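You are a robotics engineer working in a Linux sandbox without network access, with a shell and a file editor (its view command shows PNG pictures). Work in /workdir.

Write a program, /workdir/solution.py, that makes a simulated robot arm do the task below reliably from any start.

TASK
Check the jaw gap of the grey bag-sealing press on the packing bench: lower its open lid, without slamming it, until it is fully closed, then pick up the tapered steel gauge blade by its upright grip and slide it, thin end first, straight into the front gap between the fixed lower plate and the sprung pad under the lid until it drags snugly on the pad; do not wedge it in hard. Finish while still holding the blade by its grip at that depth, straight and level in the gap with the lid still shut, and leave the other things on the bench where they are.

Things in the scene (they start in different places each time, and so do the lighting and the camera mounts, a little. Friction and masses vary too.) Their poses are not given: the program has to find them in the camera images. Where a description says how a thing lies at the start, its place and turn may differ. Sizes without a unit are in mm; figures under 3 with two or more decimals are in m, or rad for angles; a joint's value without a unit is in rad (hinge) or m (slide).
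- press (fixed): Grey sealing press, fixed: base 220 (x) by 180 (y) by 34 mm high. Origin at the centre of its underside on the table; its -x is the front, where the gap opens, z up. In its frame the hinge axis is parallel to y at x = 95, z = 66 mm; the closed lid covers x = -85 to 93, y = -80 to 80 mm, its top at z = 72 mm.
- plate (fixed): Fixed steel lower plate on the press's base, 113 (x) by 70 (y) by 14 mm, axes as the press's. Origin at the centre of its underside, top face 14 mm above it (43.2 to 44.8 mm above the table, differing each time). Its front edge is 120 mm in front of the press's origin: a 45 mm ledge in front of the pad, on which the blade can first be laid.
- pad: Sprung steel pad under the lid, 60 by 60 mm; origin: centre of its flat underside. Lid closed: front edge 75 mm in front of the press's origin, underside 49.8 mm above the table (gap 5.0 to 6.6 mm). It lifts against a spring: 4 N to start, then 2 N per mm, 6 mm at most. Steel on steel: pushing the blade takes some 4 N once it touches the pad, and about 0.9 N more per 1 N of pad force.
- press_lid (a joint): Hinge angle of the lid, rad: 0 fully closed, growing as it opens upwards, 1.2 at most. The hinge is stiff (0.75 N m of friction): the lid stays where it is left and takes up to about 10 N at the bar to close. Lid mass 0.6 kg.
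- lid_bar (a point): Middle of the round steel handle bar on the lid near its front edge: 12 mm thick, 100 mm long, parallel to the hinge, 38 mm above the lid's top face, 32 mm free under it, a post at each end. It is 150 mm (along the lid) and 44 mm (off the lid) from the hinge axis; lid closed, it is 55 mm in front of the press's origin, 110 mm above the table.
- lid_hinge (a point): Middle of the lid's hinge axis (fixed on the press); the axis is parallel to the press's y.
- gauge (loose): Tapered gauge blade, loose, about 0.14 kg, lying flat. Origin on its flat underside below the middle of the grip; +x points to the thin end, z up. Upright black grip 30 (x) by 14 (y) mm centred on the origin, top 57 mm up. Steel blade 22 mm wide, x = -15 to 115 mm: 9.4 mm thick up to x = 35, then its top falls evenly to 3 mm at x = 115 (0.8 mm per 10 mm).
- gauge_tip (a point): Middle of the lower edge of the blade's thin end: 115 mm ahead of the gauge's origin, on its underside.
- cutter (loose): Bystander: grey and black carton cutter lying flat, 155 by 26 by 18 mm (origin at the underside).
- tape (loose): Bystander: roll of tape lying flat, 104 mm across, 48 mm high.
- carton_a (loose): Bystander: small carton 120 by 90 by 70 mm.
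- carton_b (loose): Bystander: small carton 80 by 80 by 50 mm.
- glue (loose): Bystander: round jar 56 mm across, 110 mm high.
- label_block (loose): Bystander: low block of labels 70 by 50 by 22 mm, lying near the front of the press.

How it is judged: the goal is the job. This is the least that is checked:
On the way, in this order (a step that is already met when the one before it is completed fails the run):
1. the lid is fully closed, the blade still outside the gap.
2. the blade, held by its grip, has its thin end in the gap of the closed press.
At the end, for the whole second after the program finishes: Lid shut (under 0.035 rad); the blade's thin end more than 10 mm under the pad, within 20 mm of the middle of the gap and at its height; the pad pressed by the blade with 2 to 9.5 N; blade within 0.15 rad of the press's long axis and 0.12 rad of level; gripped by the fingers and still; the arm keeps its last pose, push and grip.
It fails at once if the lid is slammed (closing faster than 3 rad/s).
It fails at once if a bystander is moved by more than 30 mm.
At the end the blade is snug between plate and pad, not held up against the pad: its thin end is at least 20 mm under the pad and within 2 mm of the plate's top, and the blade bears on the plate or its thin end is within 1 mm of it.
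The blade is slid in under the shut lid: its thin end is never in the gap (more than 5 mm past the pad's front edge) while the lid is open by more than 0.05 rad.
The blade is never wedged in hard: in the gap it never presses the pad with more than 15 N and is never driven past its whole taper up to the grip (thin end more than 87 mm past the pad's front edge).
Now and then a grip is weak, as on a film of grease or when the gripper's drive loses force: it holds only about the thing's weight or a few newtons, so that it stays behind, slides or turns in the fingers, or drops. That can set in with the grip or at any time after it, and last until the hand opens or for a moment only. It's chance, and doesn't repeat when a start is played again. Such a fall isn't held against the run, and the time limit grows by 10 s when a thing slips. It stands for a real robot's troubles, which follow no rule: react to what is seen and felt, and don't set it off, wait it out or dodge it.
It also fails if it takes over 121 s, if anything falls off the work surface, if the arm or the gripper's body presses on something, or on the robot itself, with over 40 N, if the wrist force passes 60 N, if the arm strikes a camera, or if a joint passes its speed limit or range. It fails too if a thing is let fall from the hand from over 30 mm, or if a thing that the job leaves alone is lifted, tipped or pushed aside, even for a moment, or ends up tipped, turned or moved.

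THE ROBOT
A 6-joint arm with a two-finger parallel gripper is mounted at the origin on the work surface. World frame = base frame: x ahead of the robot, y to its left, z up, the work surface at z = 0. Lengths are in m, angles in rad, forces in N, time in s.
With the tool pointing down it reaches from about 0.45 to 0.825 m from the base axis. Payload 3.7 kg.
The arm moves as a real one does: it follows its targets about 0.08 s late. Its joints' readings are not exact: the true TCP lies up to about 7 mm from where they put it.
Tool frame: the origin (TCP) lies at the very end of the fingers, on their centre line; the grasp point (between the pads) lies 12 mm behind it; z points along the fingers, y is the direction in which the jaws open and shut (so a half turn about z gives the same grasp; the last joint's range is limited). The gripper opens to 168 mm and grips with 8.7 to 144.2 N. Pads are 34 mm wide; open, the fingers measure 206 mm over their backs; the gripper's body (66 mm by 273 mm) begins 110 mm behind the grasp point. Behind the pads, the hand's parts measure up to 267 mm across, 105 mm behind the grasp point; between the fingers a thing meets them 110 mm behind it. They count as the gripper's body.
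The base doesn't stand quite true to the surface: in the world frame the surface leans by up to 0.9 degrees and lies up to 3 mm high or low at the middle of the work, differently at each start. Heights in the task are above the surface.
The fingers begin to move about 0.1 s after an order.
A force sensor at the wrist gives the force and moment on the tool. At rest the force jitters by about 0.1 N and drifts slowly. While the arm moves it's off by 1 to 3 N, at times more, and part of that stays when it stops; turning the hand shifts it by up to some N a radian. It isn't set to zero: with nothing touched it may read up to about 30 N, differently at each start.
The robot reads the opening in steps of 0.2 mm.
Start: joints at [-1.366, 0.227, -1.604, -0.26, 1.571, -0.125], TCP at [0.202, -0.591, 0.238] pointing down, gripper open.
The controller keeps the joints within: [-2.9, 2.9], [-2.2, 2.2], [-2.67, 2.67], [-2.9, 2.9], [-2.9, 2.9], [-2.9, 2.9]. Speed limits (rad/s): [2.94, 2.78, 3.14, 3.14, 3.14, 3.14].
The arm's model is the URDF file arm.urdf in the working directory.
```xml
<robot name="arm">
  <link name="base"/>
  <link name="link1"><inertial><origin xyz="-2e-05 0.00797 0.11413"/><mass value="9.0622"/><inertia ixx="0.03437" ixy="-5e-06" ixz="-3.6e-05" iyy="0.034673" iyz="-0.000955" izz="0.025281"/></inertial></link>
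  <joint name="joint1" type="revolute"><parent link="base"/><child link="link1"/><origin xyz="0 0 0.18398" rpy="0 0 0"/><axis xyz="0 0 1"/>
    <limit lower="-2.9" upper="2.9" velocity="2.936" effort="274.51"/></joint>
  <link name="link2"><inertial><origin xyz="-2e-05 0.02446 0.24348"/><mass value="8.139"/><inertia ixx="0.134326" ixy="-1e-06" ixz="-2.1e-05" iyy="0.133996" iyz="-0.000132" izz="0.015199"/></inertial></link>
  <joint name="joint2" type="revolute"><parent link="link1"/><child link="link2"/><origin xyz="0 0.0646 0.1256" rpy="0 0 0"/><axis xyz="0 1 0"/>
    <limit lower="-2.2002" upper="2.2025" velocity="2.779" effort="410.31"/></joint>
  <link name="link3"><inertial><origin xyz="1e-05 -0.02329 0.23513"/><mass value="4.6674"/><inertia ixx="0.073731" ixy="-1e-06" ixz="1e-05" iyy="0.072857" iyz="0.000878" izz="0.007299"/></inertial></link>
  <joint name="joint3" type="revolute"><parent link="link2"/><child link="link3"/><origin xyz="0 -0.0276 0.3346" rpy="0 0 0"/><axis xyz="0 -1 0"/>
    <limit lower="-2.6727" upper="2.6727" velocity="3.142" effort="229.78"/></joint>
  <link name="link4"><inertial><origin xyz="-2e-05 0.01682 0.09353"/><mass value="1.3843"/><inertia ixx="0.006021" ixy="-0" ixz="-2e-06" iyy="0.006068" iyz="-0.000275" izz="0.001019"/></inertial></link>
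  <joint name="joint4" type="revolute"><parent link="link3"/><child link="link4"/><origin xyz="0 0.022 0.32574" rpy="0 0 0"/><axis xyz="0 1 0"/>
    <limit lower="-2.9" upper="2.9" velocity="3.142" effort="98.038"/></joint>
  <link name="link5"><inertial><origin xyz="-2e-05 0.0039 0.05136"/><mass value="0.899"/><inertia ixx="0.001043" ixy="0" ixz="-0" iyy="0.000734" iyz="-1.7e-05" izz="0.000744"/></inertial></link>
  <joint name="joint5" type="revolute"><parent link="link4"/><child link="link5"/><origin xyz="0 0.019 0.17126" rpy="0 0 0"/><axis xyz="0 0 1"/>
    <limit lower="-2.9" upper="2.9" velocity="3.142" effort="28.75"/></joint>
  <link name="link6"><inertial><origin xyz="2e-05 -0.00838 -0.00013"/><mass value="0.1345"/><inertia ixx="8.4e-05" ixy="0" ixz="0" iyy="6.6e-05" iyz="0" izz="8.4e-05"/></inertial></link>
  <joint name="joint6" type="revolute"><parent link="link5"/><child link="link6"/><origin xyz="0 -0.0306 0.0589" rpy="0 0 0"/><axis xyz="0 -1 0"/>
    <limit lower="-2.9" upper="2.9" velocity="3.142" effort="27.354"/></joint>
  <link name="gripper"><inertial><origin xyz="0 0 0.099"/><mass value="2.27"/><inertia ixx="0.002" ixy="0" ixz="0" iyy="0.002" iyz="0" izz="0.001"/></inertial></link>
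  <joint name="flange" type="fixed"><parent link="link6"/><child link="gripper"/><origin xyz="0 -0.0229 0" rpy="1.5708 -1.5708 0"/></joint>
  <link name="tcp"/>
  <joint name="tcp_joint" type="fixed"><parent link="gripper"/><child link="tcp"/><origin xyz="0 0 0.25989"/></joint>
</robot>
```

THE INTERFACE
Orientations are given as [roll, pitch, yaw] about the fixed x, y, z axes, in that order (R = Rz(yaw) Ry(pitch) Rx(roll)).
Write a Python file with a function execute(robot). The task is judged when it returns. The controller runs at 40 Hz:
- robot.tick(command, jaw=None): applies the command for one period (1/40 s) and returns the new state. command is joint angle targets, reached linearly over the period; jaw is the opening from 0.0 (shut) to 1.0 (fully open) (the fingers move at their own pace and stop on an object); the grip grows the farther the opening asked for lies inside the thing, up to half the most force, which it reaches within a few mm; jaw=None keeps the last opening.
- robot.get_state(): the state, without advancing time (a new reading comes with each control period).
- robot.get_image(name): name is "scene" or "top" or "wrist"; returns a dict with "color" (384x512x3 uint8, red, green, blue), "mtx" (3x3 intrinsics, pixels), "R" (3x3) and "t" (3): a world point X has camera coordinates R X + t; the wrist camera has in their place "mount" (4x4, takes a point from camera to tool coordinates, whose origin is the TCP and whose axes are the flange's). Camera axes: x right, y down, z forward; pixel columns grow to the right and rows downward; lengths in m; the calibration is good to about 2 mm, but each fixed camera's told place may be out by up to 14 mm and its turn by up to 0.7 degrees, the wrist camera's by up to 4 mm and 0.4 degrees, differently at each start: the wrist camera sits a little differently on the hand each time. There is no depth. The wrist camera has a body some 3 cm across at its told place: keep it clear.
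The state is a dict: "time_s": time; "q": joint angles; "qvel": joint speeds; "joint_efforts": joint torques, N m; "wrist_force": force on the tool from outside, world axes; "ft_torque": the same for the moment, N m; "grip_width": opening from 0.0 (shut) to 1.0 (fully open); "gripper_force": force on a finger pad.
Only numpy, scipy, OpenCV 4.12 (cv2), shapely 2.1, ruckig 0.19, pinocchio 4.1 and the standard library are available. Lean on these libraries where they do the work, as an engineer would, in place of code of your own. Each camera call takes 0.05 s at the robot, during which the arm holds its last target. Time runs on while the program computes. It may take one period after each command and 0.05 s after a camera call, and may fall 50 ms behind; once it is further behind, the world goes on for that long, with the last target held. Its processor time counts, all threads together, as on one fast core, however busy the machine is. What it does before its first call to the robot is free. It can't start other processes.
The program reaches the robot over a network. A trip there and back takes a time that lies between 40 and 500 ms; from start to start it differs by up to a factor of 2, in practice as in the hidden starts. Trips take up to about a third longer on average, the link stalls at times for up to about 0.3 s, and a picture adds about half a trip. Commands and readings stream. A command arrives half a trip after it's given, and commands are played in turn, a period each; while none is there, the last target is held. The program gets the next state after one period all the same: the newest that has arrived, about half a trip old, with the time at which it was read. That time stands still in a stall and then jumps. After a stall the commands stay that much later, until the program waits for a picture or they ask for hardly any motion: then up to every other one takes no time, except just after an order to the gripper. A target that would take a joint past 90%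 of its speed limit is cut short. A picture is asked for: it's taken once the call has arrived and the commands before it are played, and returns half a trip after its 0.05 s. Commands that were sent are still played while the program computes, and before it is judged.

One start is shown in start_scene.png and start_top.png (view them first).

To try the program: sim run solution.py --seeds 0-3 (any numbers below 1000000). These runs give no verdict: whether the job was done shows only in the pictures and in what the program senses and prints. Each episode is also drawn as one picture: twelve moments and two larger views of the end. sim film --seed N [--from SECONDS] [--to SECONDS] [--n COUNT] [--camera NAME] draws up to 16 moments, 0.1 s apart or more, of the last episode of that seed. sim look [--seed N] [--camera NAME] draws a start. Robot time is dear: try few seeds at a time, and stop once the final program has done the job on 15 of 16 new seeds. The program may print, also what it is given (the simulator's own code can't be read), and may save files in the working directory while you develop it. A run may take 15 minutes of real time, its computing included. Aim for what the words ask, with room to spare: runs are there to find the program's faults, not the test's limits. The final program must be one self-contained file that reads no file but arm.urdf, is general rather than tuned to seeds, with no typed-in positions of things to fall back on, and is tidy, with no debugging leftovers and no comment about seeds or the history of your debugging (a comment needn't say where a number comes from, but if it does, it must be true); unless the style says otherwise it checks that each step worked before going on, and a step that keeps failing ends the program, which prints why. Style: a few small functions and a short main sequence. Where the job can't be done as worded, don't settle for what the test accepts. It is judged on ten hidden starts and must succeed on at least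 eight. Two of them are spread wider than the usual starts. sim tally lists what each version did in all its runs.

View /workdir/start_scene.png

View /workdir/start_top.png

```bash
cd /workdir; ls -la; sim --help; sim run --help; sim look --help; sim film --help; nproc; python3 -V
```

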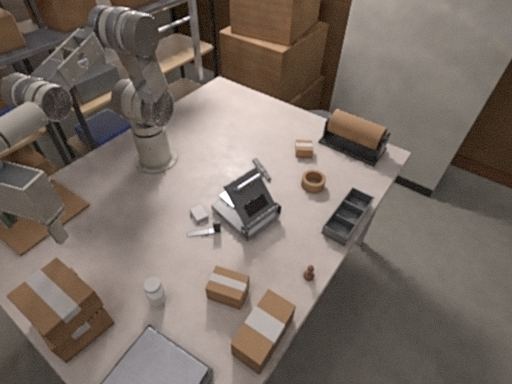

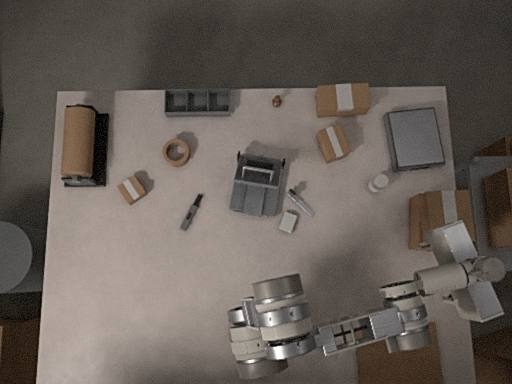

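```text
total 592
drwxr-xr-x  3 agent agent   4096 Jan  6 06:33 .
drwxr-xr-x 23 root  root    4096 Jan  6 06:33 ..
-rw-r--r--  1 agent agent   3055 Jan  1  1970 arm.urdf
drwxr-xr-x  2 agent agent   4096 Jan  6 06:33 pics
-rw-r--r--  1 agent agent 292272 Jan  1  1970 start_scene.png
-rw-r--r--  1 agent agent 293090 Jan  1  1970 start_top.png
usage: sim [-h] {run,look,film,tally} ...

positional arguments:
  {run,look,film,tally}

options:
  -h, --help            show this help message and exit
usage: sim run [-h] [--seeds SEEDS] [--film] program

positional arguments:
  program

options:
  -h, --help     show this help message and exit
  --seeds SEEDS
  --film
usage: sim look [-h] [--seed SEED] [--camera CAMERA]

options:
  -h, --help       show this help message and exit
  --seed SEED
  --camera CAMERA
usage: sim film [-h] [--seed SEED] [--from START] [--to STOP] [--n N]
                [--camera CAMERA]

options:
  -h, --help       show this help message and exit
  --seed SEED
  --from START
  --to STOP
  --n N
  --camera CAMERA
4
Python 3.13.15
```

```bash
cd /workdir; for s in 0 1 2 3 4 5 6 7; do sim look --seed $s --camera top; done; sim look --seed 0 --camera wrist; sim look --seed 0 --camera scene; ls -la pics; python3 -c "import cv2,scipy,pinocchio,ruckig;print('ok')"; python3 -c "import matplotlib"
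```

```text
picture: /workdir/pics/look_1.png
picture: /workdir/pics/look_2.png
picture: /workdir/pics/look_3.png
picture: /workdir/pics/look_4.png
picture: /workdir/pics/look_5.png
picture: /workdir/pics/look_6.png
picture: /workdir/pics/look_7.png
picture: /workdir/pics/look_8.png
picture: /workdir/pics/look_9.png
picture: /workdir/pics/look_10.png
total 2820
drwxr-xr-x 2 agent agent   4096 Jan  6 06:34 .
drwxr-xr-x 3 agent agent   4096 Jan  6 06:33 ..
-rw-r--r-- 1 agent agent 286223 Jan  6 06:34 look_1.png
-rw-r--r-- 1 agent agent 289383 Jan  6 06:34 look_10.png
-rw-r--r-- 1 agent agent 287291 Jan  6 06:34 look_2.png
-rw-r--r-- 1 agent agent 297521 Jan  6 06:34 look_3.png
-rw-r--r-- 1 agent agent 289117 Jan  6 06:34 look_4.png
-rw-r--r-- 1 agent agent 291911 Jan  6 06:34 look_5.png
-rw-r--r-- 1 agent agent 291942 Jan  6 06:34 look_6.png
-rw-r--r-- 1 agent agent 285604 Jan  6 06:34 look_7.png
-rw-r--r-- 1 agent agent 286870 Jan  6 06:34 look_8.png
-rw-r--r-- 1 agent agent 252969 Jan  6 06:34 look_9.png
ok
Traceback (most recent call last):
  File "<string>", line 1, in <module>
    import matplotlib
ModuleNotFoundError: No module named 'matplotlib'
```

```bash
cd /workdir; mkdir -p dev; python3 -c "
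import cv2,numpy as np
im=[cv2.imread(f'pics/look_{i}.png') for i in range(1,11)]
print([i.shape for i in im])
cv2.imwrite('dev/m.png',np.vstack([np.hstack(im[0:3]),np.hstack(im[3:6]),np.hstack(im[6:9])]))
"
```

View /workdir/dev/m.png

```text
[(384, 512, 3), (384, 512, 3), (384, 512, 3), (384, 512, 3), (384, 512, 3), (384, 512, 3), (384, 512, 3), (384, 512, 3), (384, 512, 3), (384, 512, 3)]
```

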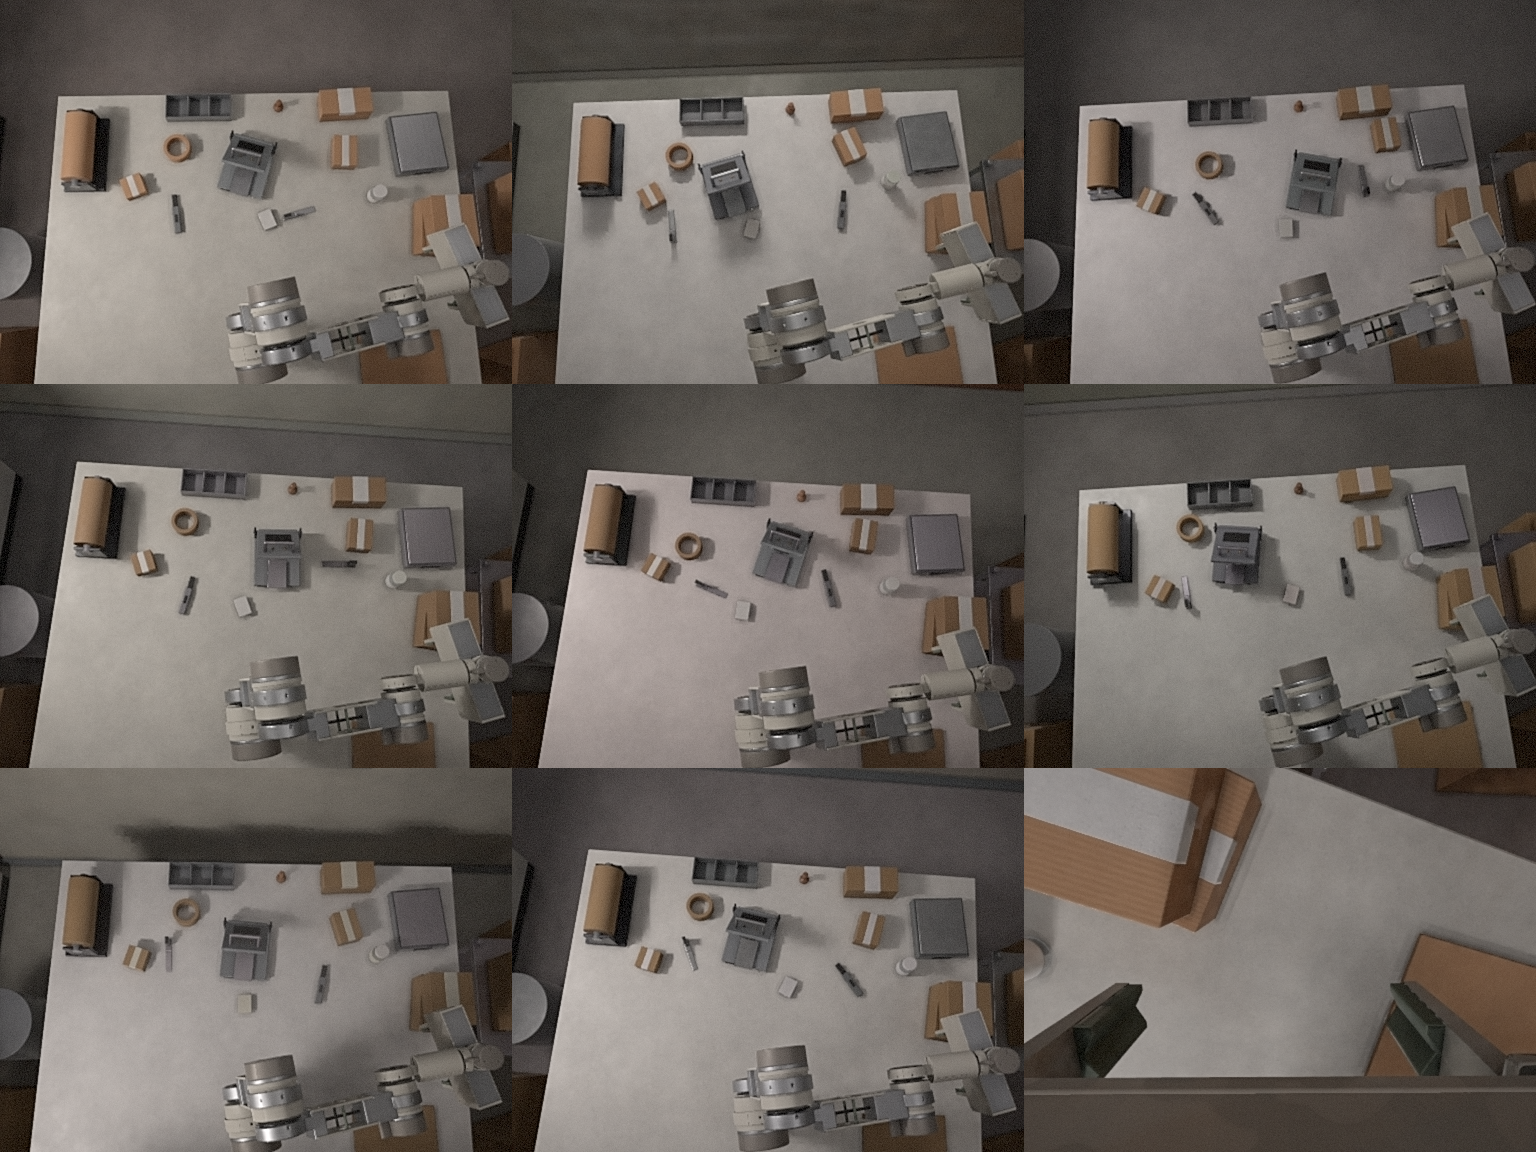

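```bash
cd /workdir; cat > dev/p0.py <<'E'
import numpy as np, pickle
def execute(robot):
    np.set_printoptions(precision=4,suppress=True)
    print(robot.get_state())
    d={}
    for n in ['scene','top','wrist']:
        im=robot.get_image(n); d[n]=im
        print(n,{k:v for k,v in im.items() if k!='color'}, robot.get_state()['time_s'])
    pickle.dump(d,open('dev/p0.pkl','wb'))
E
sim run dev/p0.py --seeds 0; python3 -c "
import pinocchio as pin,numpy as np
np.set_printoptions(precision=4,suppress=True)
m=pin.buildModelFromUrdf('arm.urdf');d=m.createData()
q=np.array([-1.366, 0.227, -1.604, -0.26, 1.571, -0.125])
pin.framesForwardKinematics(m,d,q)
for f,o in zip(m.frames,d.oMf): print(f.name,o.translation)
print(d.oMf[m.getFrameId('tcp')])
"
```

```text
seed 0: ran (2.57 s)
  peaks (forces smoothed over 0.04 s; joint_speed as a share of its limit): {'wrist_N': 0.05, 'joint_speed': 0.0}
  printed:
    {'time_s': 0.0, 'q': array([-1.3661,  0.2272, -1.6049, -0.2595,  1.5708, -0.1252]), 'qvel': array([ 0.0005, -0.0002, -0.0015, -0.0008, -0.0008,  0.0001]), 'joint_efforts': array([ -0.1382, -44.5556,  33.7735,  -8.8499,  -0.0042,   0.0059]), 'wrist_force': array([ 2.5222,  4.8607, -8.1425]), 'ft_torque': array([ 0.164 , -0.0079,  0.0475]), 'gripper_force': 0.0, 'grip_width': 0.9995060111891442}
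    scene {'mtx': array([[332.0911,   0.    , 250.2964],
           [  0.    , 332.0911, 187.8938],
           [  0.    ,   0.    ,   1.    ]]), 'R': array([[ 0.8165,  0.5774,  0.0053],
           [ 0.4175, -0.584 , -0.6961],
           [-0.3988,  0.5706, -0.7179]]), 't': array([-0.4468, -0.1117,  1.5939])} 0.2667
    top {'mtx': array([[466.0155,   0.    , 254.7988],
           [  0.    , 466.0155, 182.8587],
           [  0.    ,   0.    ,   1.    ]]), 'R': array([[-0.0246, -0.9996, -0.0112],
           [-0.9755,  0.0265, -0.2184],
           [ 0.2186,  0.0055, -0.9758]]), 't': array([0.0134, 0.5699, 1.7044])} 0.7167
    wrist {'mtx': array([[341.0968,   0.    , 262.6576],
           [  0.    , 341.0968, 190.4321],
           [  0.    ,   0.    ,   1.    ]]), 'mount': array([[ 0.0007, -0.9628, -0.2702,  0.0924],
           [ 1.    ,  0.001 , -0.0008,  0.0144],
           [ 0.001 , -0.2702,  0.9628, -0.2198],
           [ 0.    ,  0.    ,  0.    ,  1.    ]])} 1.1083
1 run
universe [0. 0. 0.]
base [0. 0. 0.]
joint1 [0.    0.    0.184]
link1 [0.    0.    0.184]
joint2 [0.0633 0.0131 0.3096]
link2 [0.0633 0.0131 0.3096]
joint3 [ 0.0515 -0.0662  0.6356]
link3 [ 0.0515 -0.0662  0.6356]
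joint4 [ 0.1371 -0.3699  0.5518]
link4 [ 0.1371 -0.3699  0.5518]
joint5 [ 0.1905 -0.5337  0.5518]
link5 [ 0.1905 -0.5337  0.5518]
joint6 [ 0.2025 -0.5914  0.5211]
link6 [ 0.2025 -0.5914  0.5211]
flange [ 0.2025 -0.5914  0.4982]
gripper [ 0.2025 -0.5914  0.4982]
tcp_joint [ 0.2026 -0.5913  0.2384]
tcp [ 0.2026 -0.5913  0.2384]
  R =
    0.323847     -0.94611  0.000161472
   -0.946109    -0.323847  0.000242027
-0.000176692  -0.00023115           -1
  p =  0.202557 -0.591338  0.238354
```

```bash
cd /workdir; cat > dev/lib.py <<'E'
import numpy as np, pinocchio as pin, cv2, pickle
from scipy.spatial.transform import Rotation
DT=1/40
MODEL=pin.buildModelFromUrdf('arm.urdf'); DATA=MODEL.createData(); TCP=MODEL.getFrameId('tcp')
def pose(xyz,yaw=0,pitch=0,roll=0):
    T=np.eye(4);T[:3,:3]=Rotation.from_euler('xyz',[roll,pitch,yaw]).as_matrix();T[:3,3]=xyz;return T
DOWN=pose([0,0,0],roll=np.pi)
def fk(q):
    pin.framesForwardKinematics(MODEL,DATA,np.asarray(q));return DATA.oMf[TCP].homogeneous.copy()
def ik(T,q):
    q=q.copy()
    for _ in range(60):
        e=pin.log6(np.linalg.inv(fk(q))@T).vector
        if np.linalg.norm(e)<1e-6: return q
        J=pin.computeFrameJacobian(MODEL,DATA,q,TCP)
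        d=np.linalg.solve(J.T@J+1e-6*np.eye(6),J.T@e); q+=d*min(1,0.4/np.abs(d).max())
    raise RuntimeError('ik')
class Arm:
    def __init__(s,r): s.r=r;s.q=r.get_state()['q'].copy();s.log=[];s.ims=[]
    def tick(s,q,jaw=None):
        s.q=q;st=s.r.tick(q,jaw);s.log.append((q.copy(),st));return st
    def hold(s,t,jaw=None):
        for _ in range(int(t/DT)): s.tick(s.q,jaw)
    def go(s,T,v=1.2):
        q0=s.q;q1=ik(T,q0);n=int(max(0.6,1.875*np.abs(q1-q0).max()/v)/DT)
        for u in np.linspace(0,1,n+1)[1:]: s.tick(q0+(q1-q0)*(10*u**3-15*u**4+6*u**5))
    def look(s,name='wrist'):
        s.hold(.3);im=s.r.get_image(name);im['q']=s.tick(s.q)['q'];im['qc']=s.q;im['name']=name;s.ims.append(im);return im
def top_press(im):
    g=cv2.GaussianBlur(im['color'].max(2).astype(np.float32),(0,0),1)
    xs=np.arange(.4,.9,.004);ys=np.arange(-.35,.35,.004)
    P=np.stack(np.meshgrid(xs,ys,[.05],indexing='ij'),-1)[:,:,0]
    c=(P@im['R'].T+im['t'])@im['mtx'].T;uv=(c[...,:2]/c[...,2:]).astype(np.float32)
    r=cv2.blur(cv2.remap(g,uv[...,0],uv[...,1],1),(45,50))[25:-25]
    i,j=np.unravel_index(r.argmin(),r.shape);return xs[i+25],ys[j]
E
cat > dev/p1.py <<'E'
def execute(robot):
    import time
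    a=Arm(robot)
    top=a.look('top');a.look('scene');a.look()
    x,y=top_press(top);print(x,y)
    a.go(pose([.25,-.55,.36],-1.2)@DOWN)
    a.go(pose([x-.08,y,.36],0,-.27)@DOWN,1.6);a.look()
    a.go(pose([x-.12,y,.25],0,-.45)@DOWN);a.look()
    a.go(pose([x-.06,y,.28],0,0)@DOWN);a.look()
    a.go(pose([x-.1,y+.22,.22],0,-.27)@DOWN);a.look()
    a.go(pose([x-.1,y,.34],0,-.27)@DOWN)
    a.go(pose([x-.1,y-.22,.22],0,-.27)@DOWN);a.look()
    a.hold(1.2,0.0);a.look()
    pickle.dump((a.ims,a.log),open(f'dev/d1_{time.time():.0f}_{x:.3f}_{y:.3f}.pkl','wb'))
E
cat dev/lib.py dev/p1.py > dev/run.py; sim run dev/run.py --seeds 0-2; ls dev
```

```text
seed 0: ran (16.07 s)
  peaks (forces smoothed over 0.04 s; joint_speed as a share of its limit): {'wrist_N': 9.0, 'joint_speed': 0.56}
  printed:
    0.6600000000000003 0.006000000000000338
seed 1: ran (16.42 s)
  peaks (forces smoothed over 0.04 s; joint_speed as a share of its limit): {'wrist_N': 9.7, 'joint_speed': 0.56}
  printed:
    0.5000000000000001 0.16200000000000048
seed 2: ran (15.85 s)
  peaks (forces smoothed over 0.04 s; joint_speed as a share of its limit): {'wrist_N': 9.97, 'joint_speed': 0.55}
  printed:
    0.5760000000000002 -0.1499999999999998
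seed 0 drawn, picture: /workdir/pics/film_4_0.png
seed 1 drawn, picture: /workdir/pics/film_4_1.png
seed 2 drawn, picture: /workdir/pics/film_4_2.png
3 run
d1_1799217415_0.576_-0.150.pkl
d1_1799217416_0.500_0.162.pkl
d1_1799217416_0.660_0.006.pkl
lib.py
m.png
p0.pkl
p0.py
p1.py
run.py
```

```bash
cd /workdir; python3 -c "
import cv2,numpy as np,pickle,glob
for k,f in enumerate(sorted(glob.glob('dev/d1_*'))):
  ims,log=pickle.load(open(f,'rb'))
  im=[i['color'][...,::-1] for i in ims[3:]]
  cv2.imwrite(f'dev/m{k}.png',np.vstack([np.hstack(im[0:3]),np.hstack(im[3:6])]))
"
```

View /workdir/dev/m0.png

View /workdir/dev/m1.png

View /workdir/dev/m2.png

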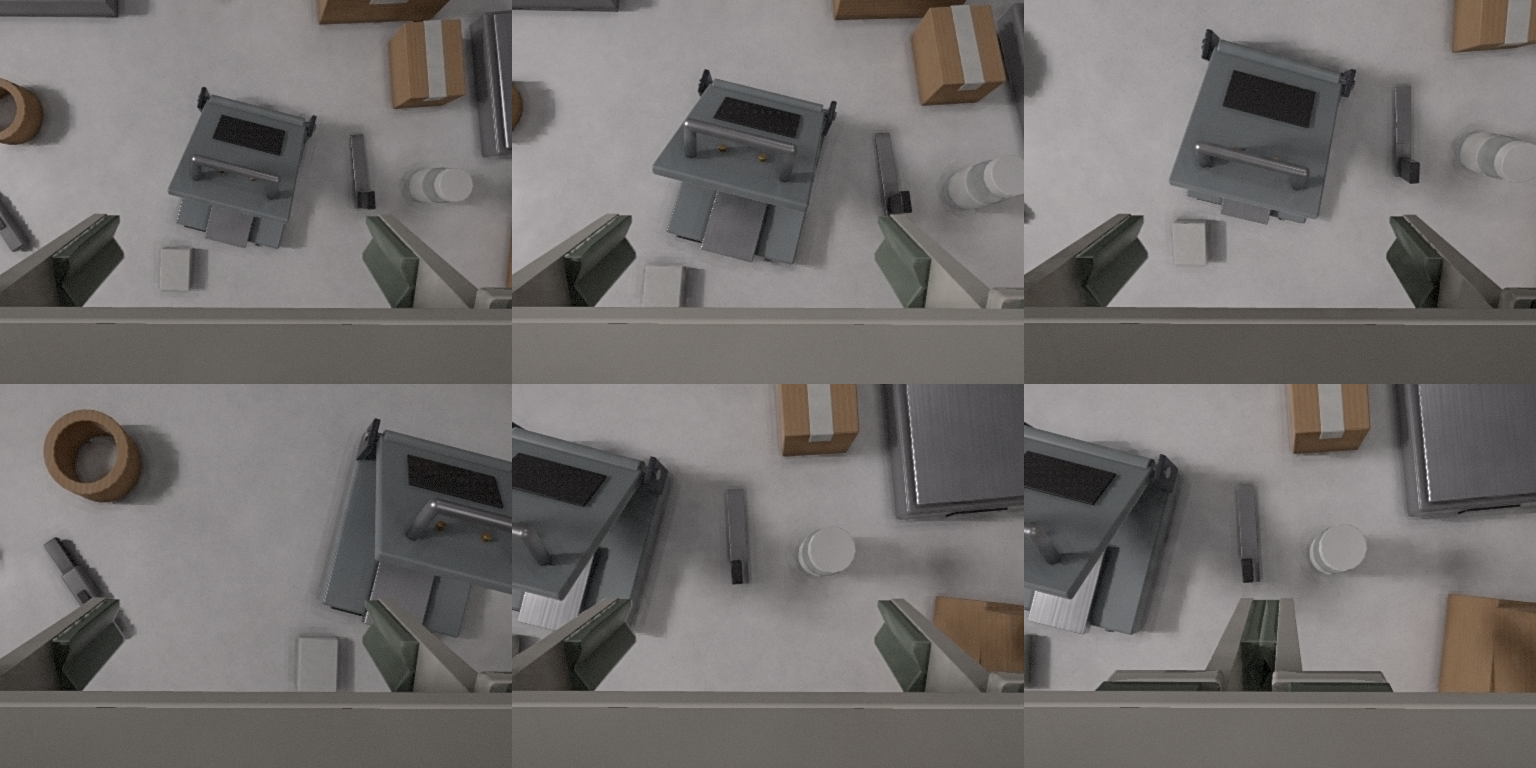

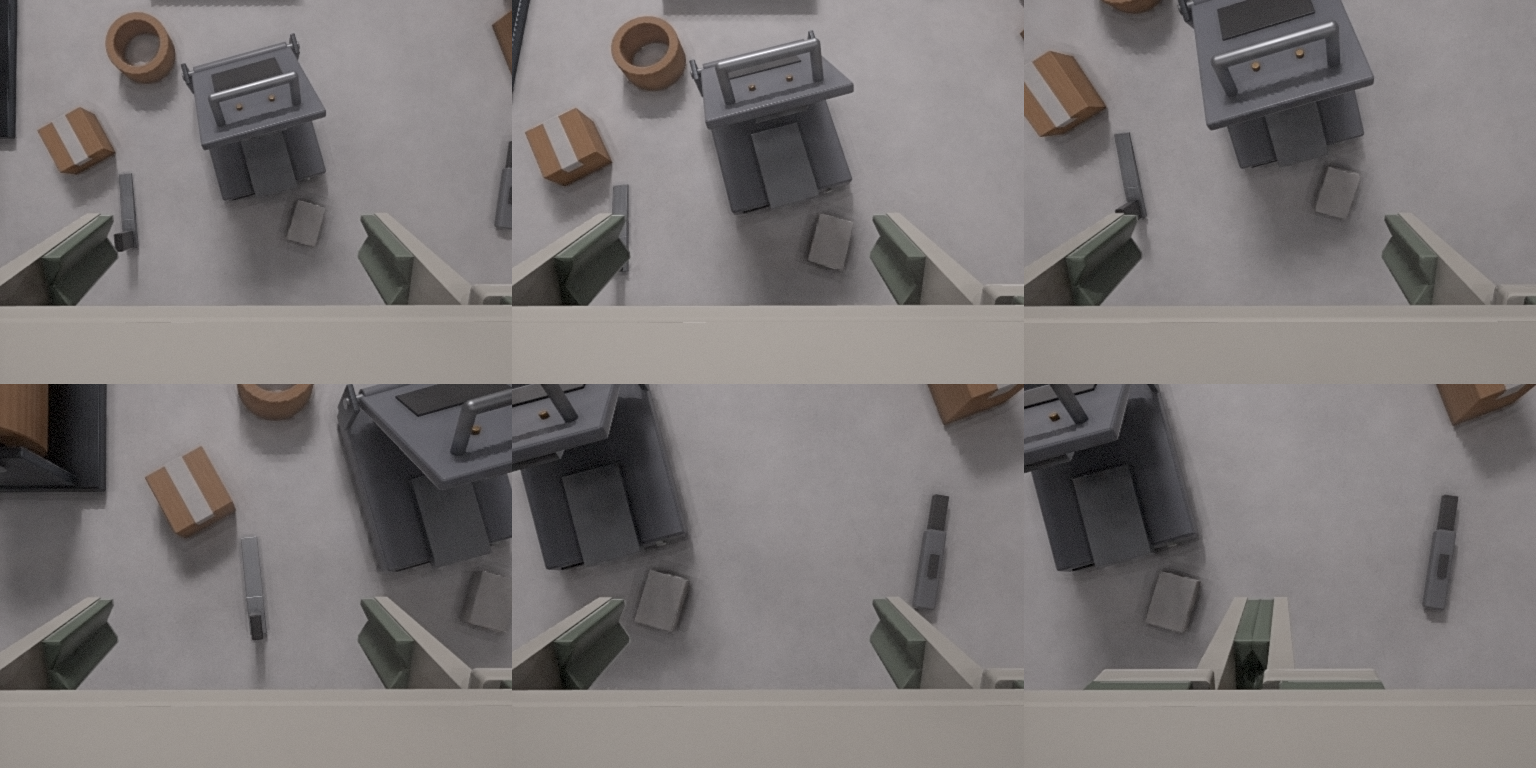

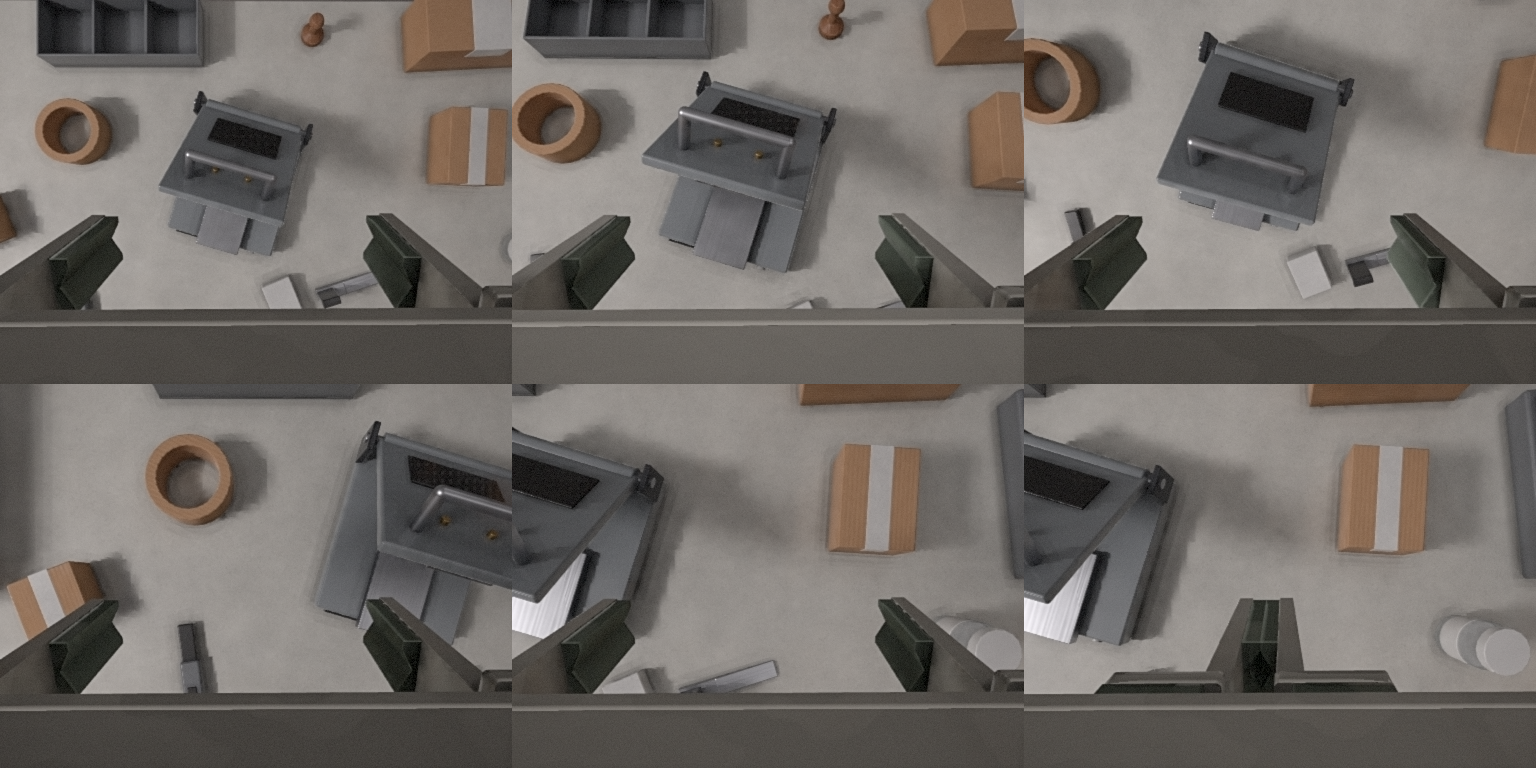

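```bash
cd /workdir; python3 -c "
import cv2,numpy as np,pickle,glob
D=[pickle.load(open(f,'rb'))[0] for f in sorted(glob.glob('dev/d1_*'))]
def z(k,i,x,y,w=256,h=240,s=3):
  c=D[k][i]['color'][y:y+h,x:x+w,::-1]; c=(255*(c/255.)**.7).astype(np.uint8)
  return cv2.resize(c,None,fx=s,fy=s,interpolation=cv2.INTER_CUBIC)
cv2.imwrite('dev/m.png',np.vstack([np.hstack([z(0,4,130,50),z(1,4,130,0)]),np.hstack([z(2,5,110,10),z(0,7,0,30)])]))
"
```

View /workdir/dev/m.png

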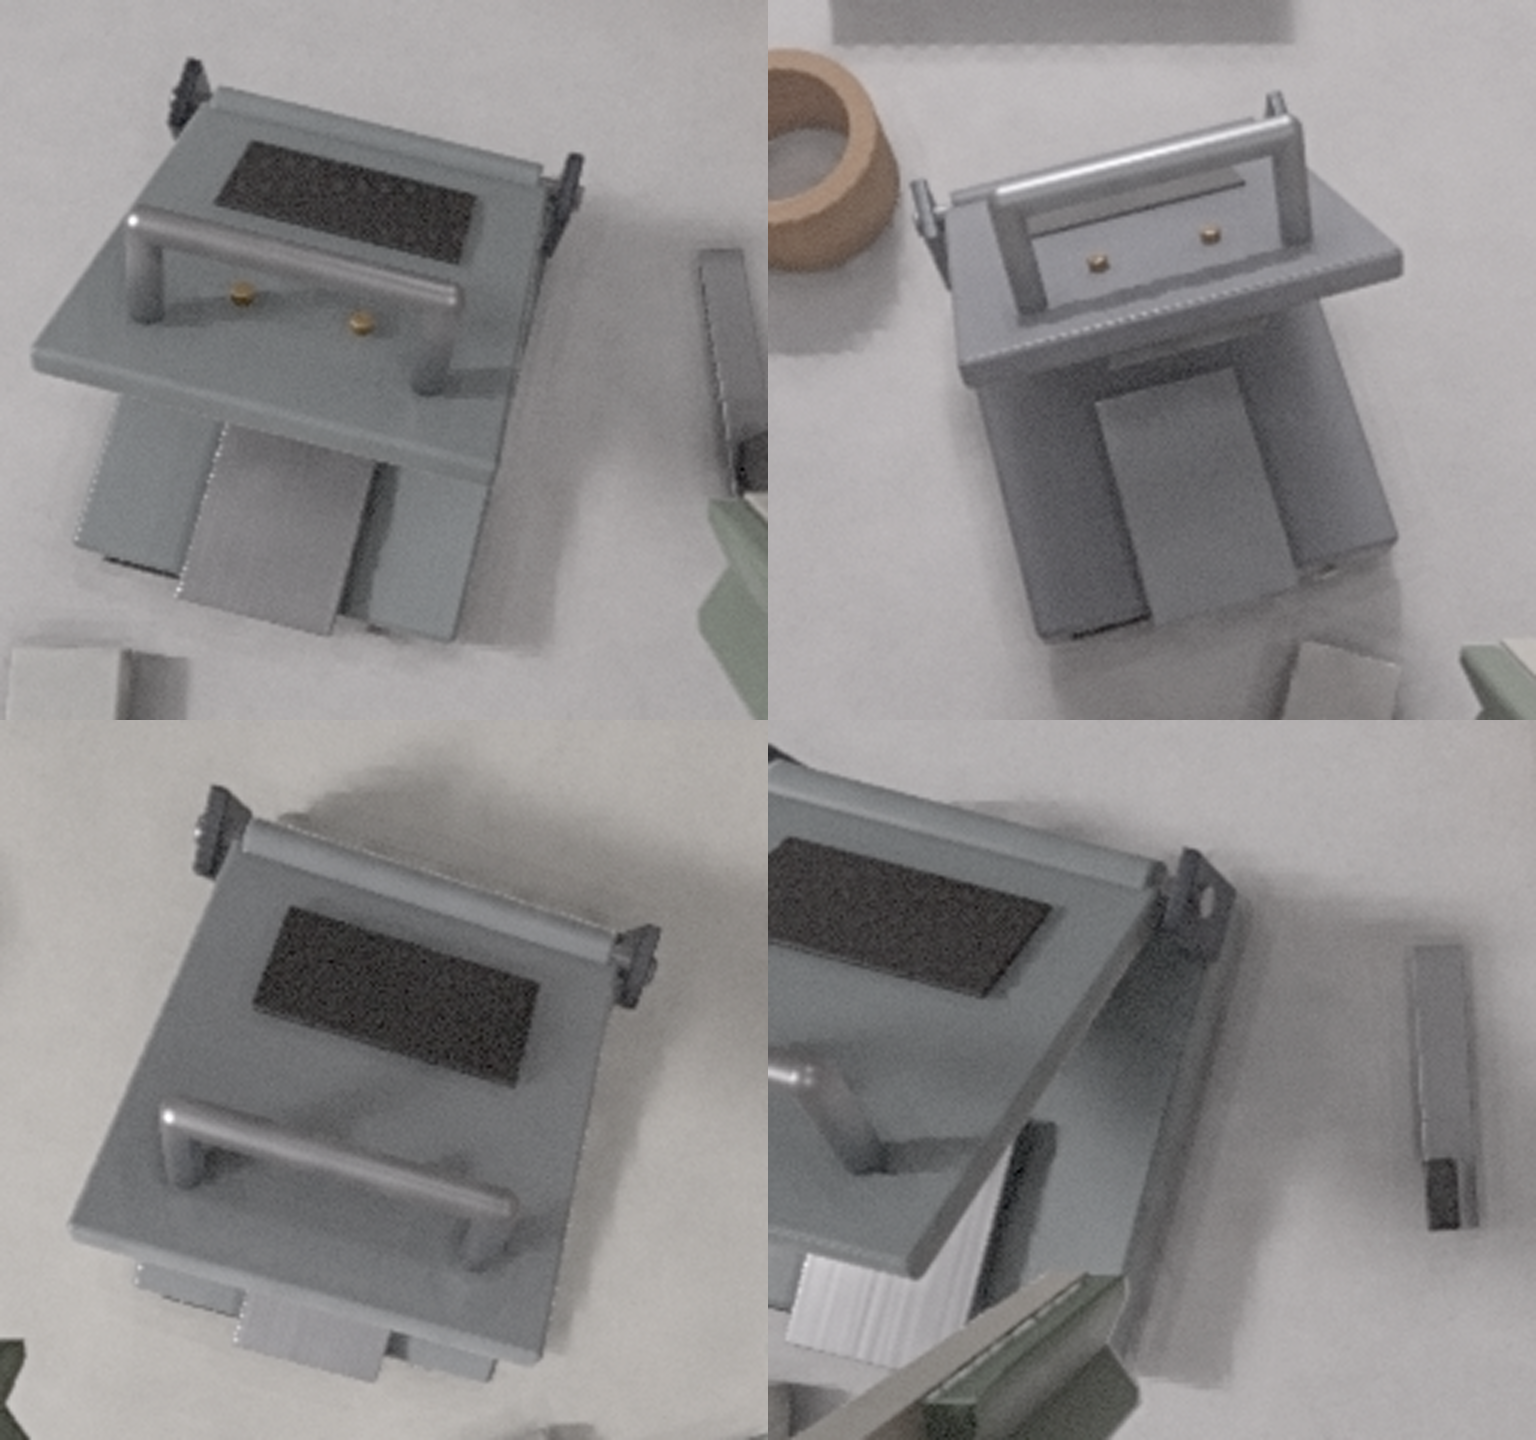

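```bash
cd /workdir; cat > dev/plot.py <<'E'
import cv2,numpy as np
def plot(panels,f='dev/m.png',W=1500,H=220):
    out=[]
    for name,t,Y in panels:
        t=np.asarray(t,float);Y=np.asarray(Y,float).reshape(len(t),-1);im=np.full((H,W,3),255,np.uint8)
        lo,hi=np.nanmin(Y),np.nanmax(Y)+1e-9
        for v in np.linspace(lo,hi,5):
            y=int(H-15-(v-lo)/(hi-lo)*(H-30));cv2.line(im,(60,y),(W,y),(220,)*3);cv2.putText(im,f'{v:.4g}',(0,y+4),0,.4,(0,0,0))
        for v in np.linspace(t.min(),t.max(),13):
            x=int(60+(v-t.min())/np.ptp(t)*(W-100));cv2.line(im,(x,0),(x,H),(220,)*3);cv2.putText(im,f'{v:.1f}',(x,H-2),0,.4,(0,0,0))
        for k in range(Y.shape[1]):
            p=np.c_[60+(t-t.min())/np.ptp(t)*(W-100),H-15-(Y[:,k]-lo)/(hi-lo)*(H-30)].astype(np.int32)
            cv2.polylines(im,[p],False,[(0,0,220),(0,150,0),(220,0,0),(0,0,0),(200,0,200),(0,180,180)][k])
        cv2.putText(im,name,(70,12),0,.5,(0,0,0));out.append(im)
    cv2.imwrite(f,np.vstack(out))
E
python3 -c "
import sys;sys.path.insert(0,'dev')
from lib import *;from plot import plot;import glob
np.set_printoptions(precision=5,suppress=True)
P=[]
for f in sorted(glob.glob('dev/d1_*')):
  ims,log=pickle.load(open(f,'rb'))
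  for i in ims[2:]: print((i['q']-i['qc']), (fk(i['q'])-fk(i['qc']))[:3,3]*1e3)
  print(ims[-1]['mount'],ims[-1]['mtx'],np.std([s['q'] for q,s in log[-20:]],0))
  t=[s['time_s'] for q,s in log]
  F=np.array([s['wrist_force'] for q,s in log]);M=np.array([s['ft_torque'] for q,s in log])
  P+=[('F',t,F-F[0]),('M',t,M-M[0])]
P+=[('w',t,[s['grip_width'] for q,s in log])]
plot(P)
"
```

View /workdir/dev/m.png

```text
[-0.00003 -0.00005  0.       0.00003  0.00003 -0.00003] [-0.00942 -0.00163  0.02916]
[-0.00315  0.00297 -0.00036  0.00021  0.00035  0.00016] [-0.42409 -1.46808 -1.76762]
[ 0.00015  0.00015  0.00031  0.00013 -0.00014 -0.00001] [ 0.05923 -0.0121   0.06827]
[-0.00013 -0.00143  0.00029 -0.00011  0.00011 -0.0001 ] [ 0.1559  -0.11261  0.94373]
[-0.00187  0.00134  0.00003  0.00009 -0.00029  0.00002] [-0.00085 -0.97783 -0.64355]
[ 0.00266 -0.00276 -0.00001 -0.00002  0.0006   0.00001] [1.27751 1.19689 1.65531]
[-0.00002 -0.00002 -0.       0.00003  0.00008  0.00003] [0.00834 0.01457 0.00605]
[[ 0.00074 -0.96282 -0.27015  0.09241]
 [ 1.       0.00099 -0.0008   0.01435]
 [ 0.00104 -0.27015  0.96282 -0.21978]
 [ 0.       0.       0.       1.     ]] [[341.09677   0.      262.6576 ]
 [  0.      341.09677 190.43214]
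 [  0.        0.        1.     ]] [0.00003 0.00003 0.00002 0.00003 0.00003 0.00003]
[ 0.00001  0.00002  0.00004 -0.00001 -0.00003 -0.00003] [ 0.00017 -0.01674  0.01076]
[-0.0024   0.00096 -0.00012  0.00011 -0.00013 -0.00003] [ 0.39115 -1.04868 -0.53048]
[0.00006 0.00078 0.02411 0.      0.00007 0.00003] [ 6.65822  2.23083 15.27357]
[-0.00011 -0.00146 -0.00048 -0.00006 -0.00011  0.00013] [-0.08269 -0.10325  0.42254]
[-0.00266 -0.00094  0.00039  0.00019 -0.00015 -0.00006] [ 1.19682 -0.96961  0.69713]
[ 0.00287  0.00051 -0.00039  0.00014  0.00028  0.00001] [ 0.00372  1.31785 -0.46996]
[-0.00003 -0.00004  0.00001 -0.00003  0.00026  0.00004] [0.04116 0.05707 0.03559]
[[ 0.00074 -0.96282 -0.27015  0.09241]
 [ 1.       0.00099 -0.0008   0.01435]
 [ 0.00104 -0.27015  0.96282 -0.21978]
 [ 0.       0.       0.       1.     ]] [[341.09677   0.      262.6576 ]
 [  0.      341.09677 190.43214]
 [  0.        0.        1.     ]] [0.00002 0.00003 0.00002 0.00002 0.00002 0.00003]
[ 0.00002  0.00002 -0.00007 -0.00003  0.00001  0.00009] [ 0.01144  0.02433 -0.04131]
[-0.00351  0.00065 -0.00023  0.00015  0.00008  0.00018] [-0.04667 -2.00046 -0.56083]
[ 0.00022  0.0001   0.00018  0.00007 -0.00016 -0.00001] [0.04242 0.05761 0.02621]
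[-0.00016 -0.00009 -0.00051 -0.00013  0.00013 -0.00008] [-0.13607 -0.04092 -0.19908]
[-0.00163 -0.00044  0.0005   0.0001  -0.00037  0.00002] [ 0.61351 -0.95834  0.5279 ]
[ 0.00315 -0.00118 -0.00041  0.0001   0.00023  0.00007] [0.6282  1.87756 0.4363 ]
[ 0.00002 -0.00124  0.00003 -0.00007  0.00008  0.00001] [ 0.13677 -0.04556  0.76938]
[[ 0.00074 -0.96282 -0.27015  0.09241]
 [ 1.       0.00099 -0.0008   0.01435]
 [ 0.00104 -0.27015  0.96282 -0.21977]
 [ 0.       0.       0.       1.     ]] [[341.09677   0.      262.6576 ]
 [  0.      341.09677 190.43214]
 [  0.        0.        1.     ]] [0.00003 0.00004 0.00003 0.00003 0.00009 0.00002]
```

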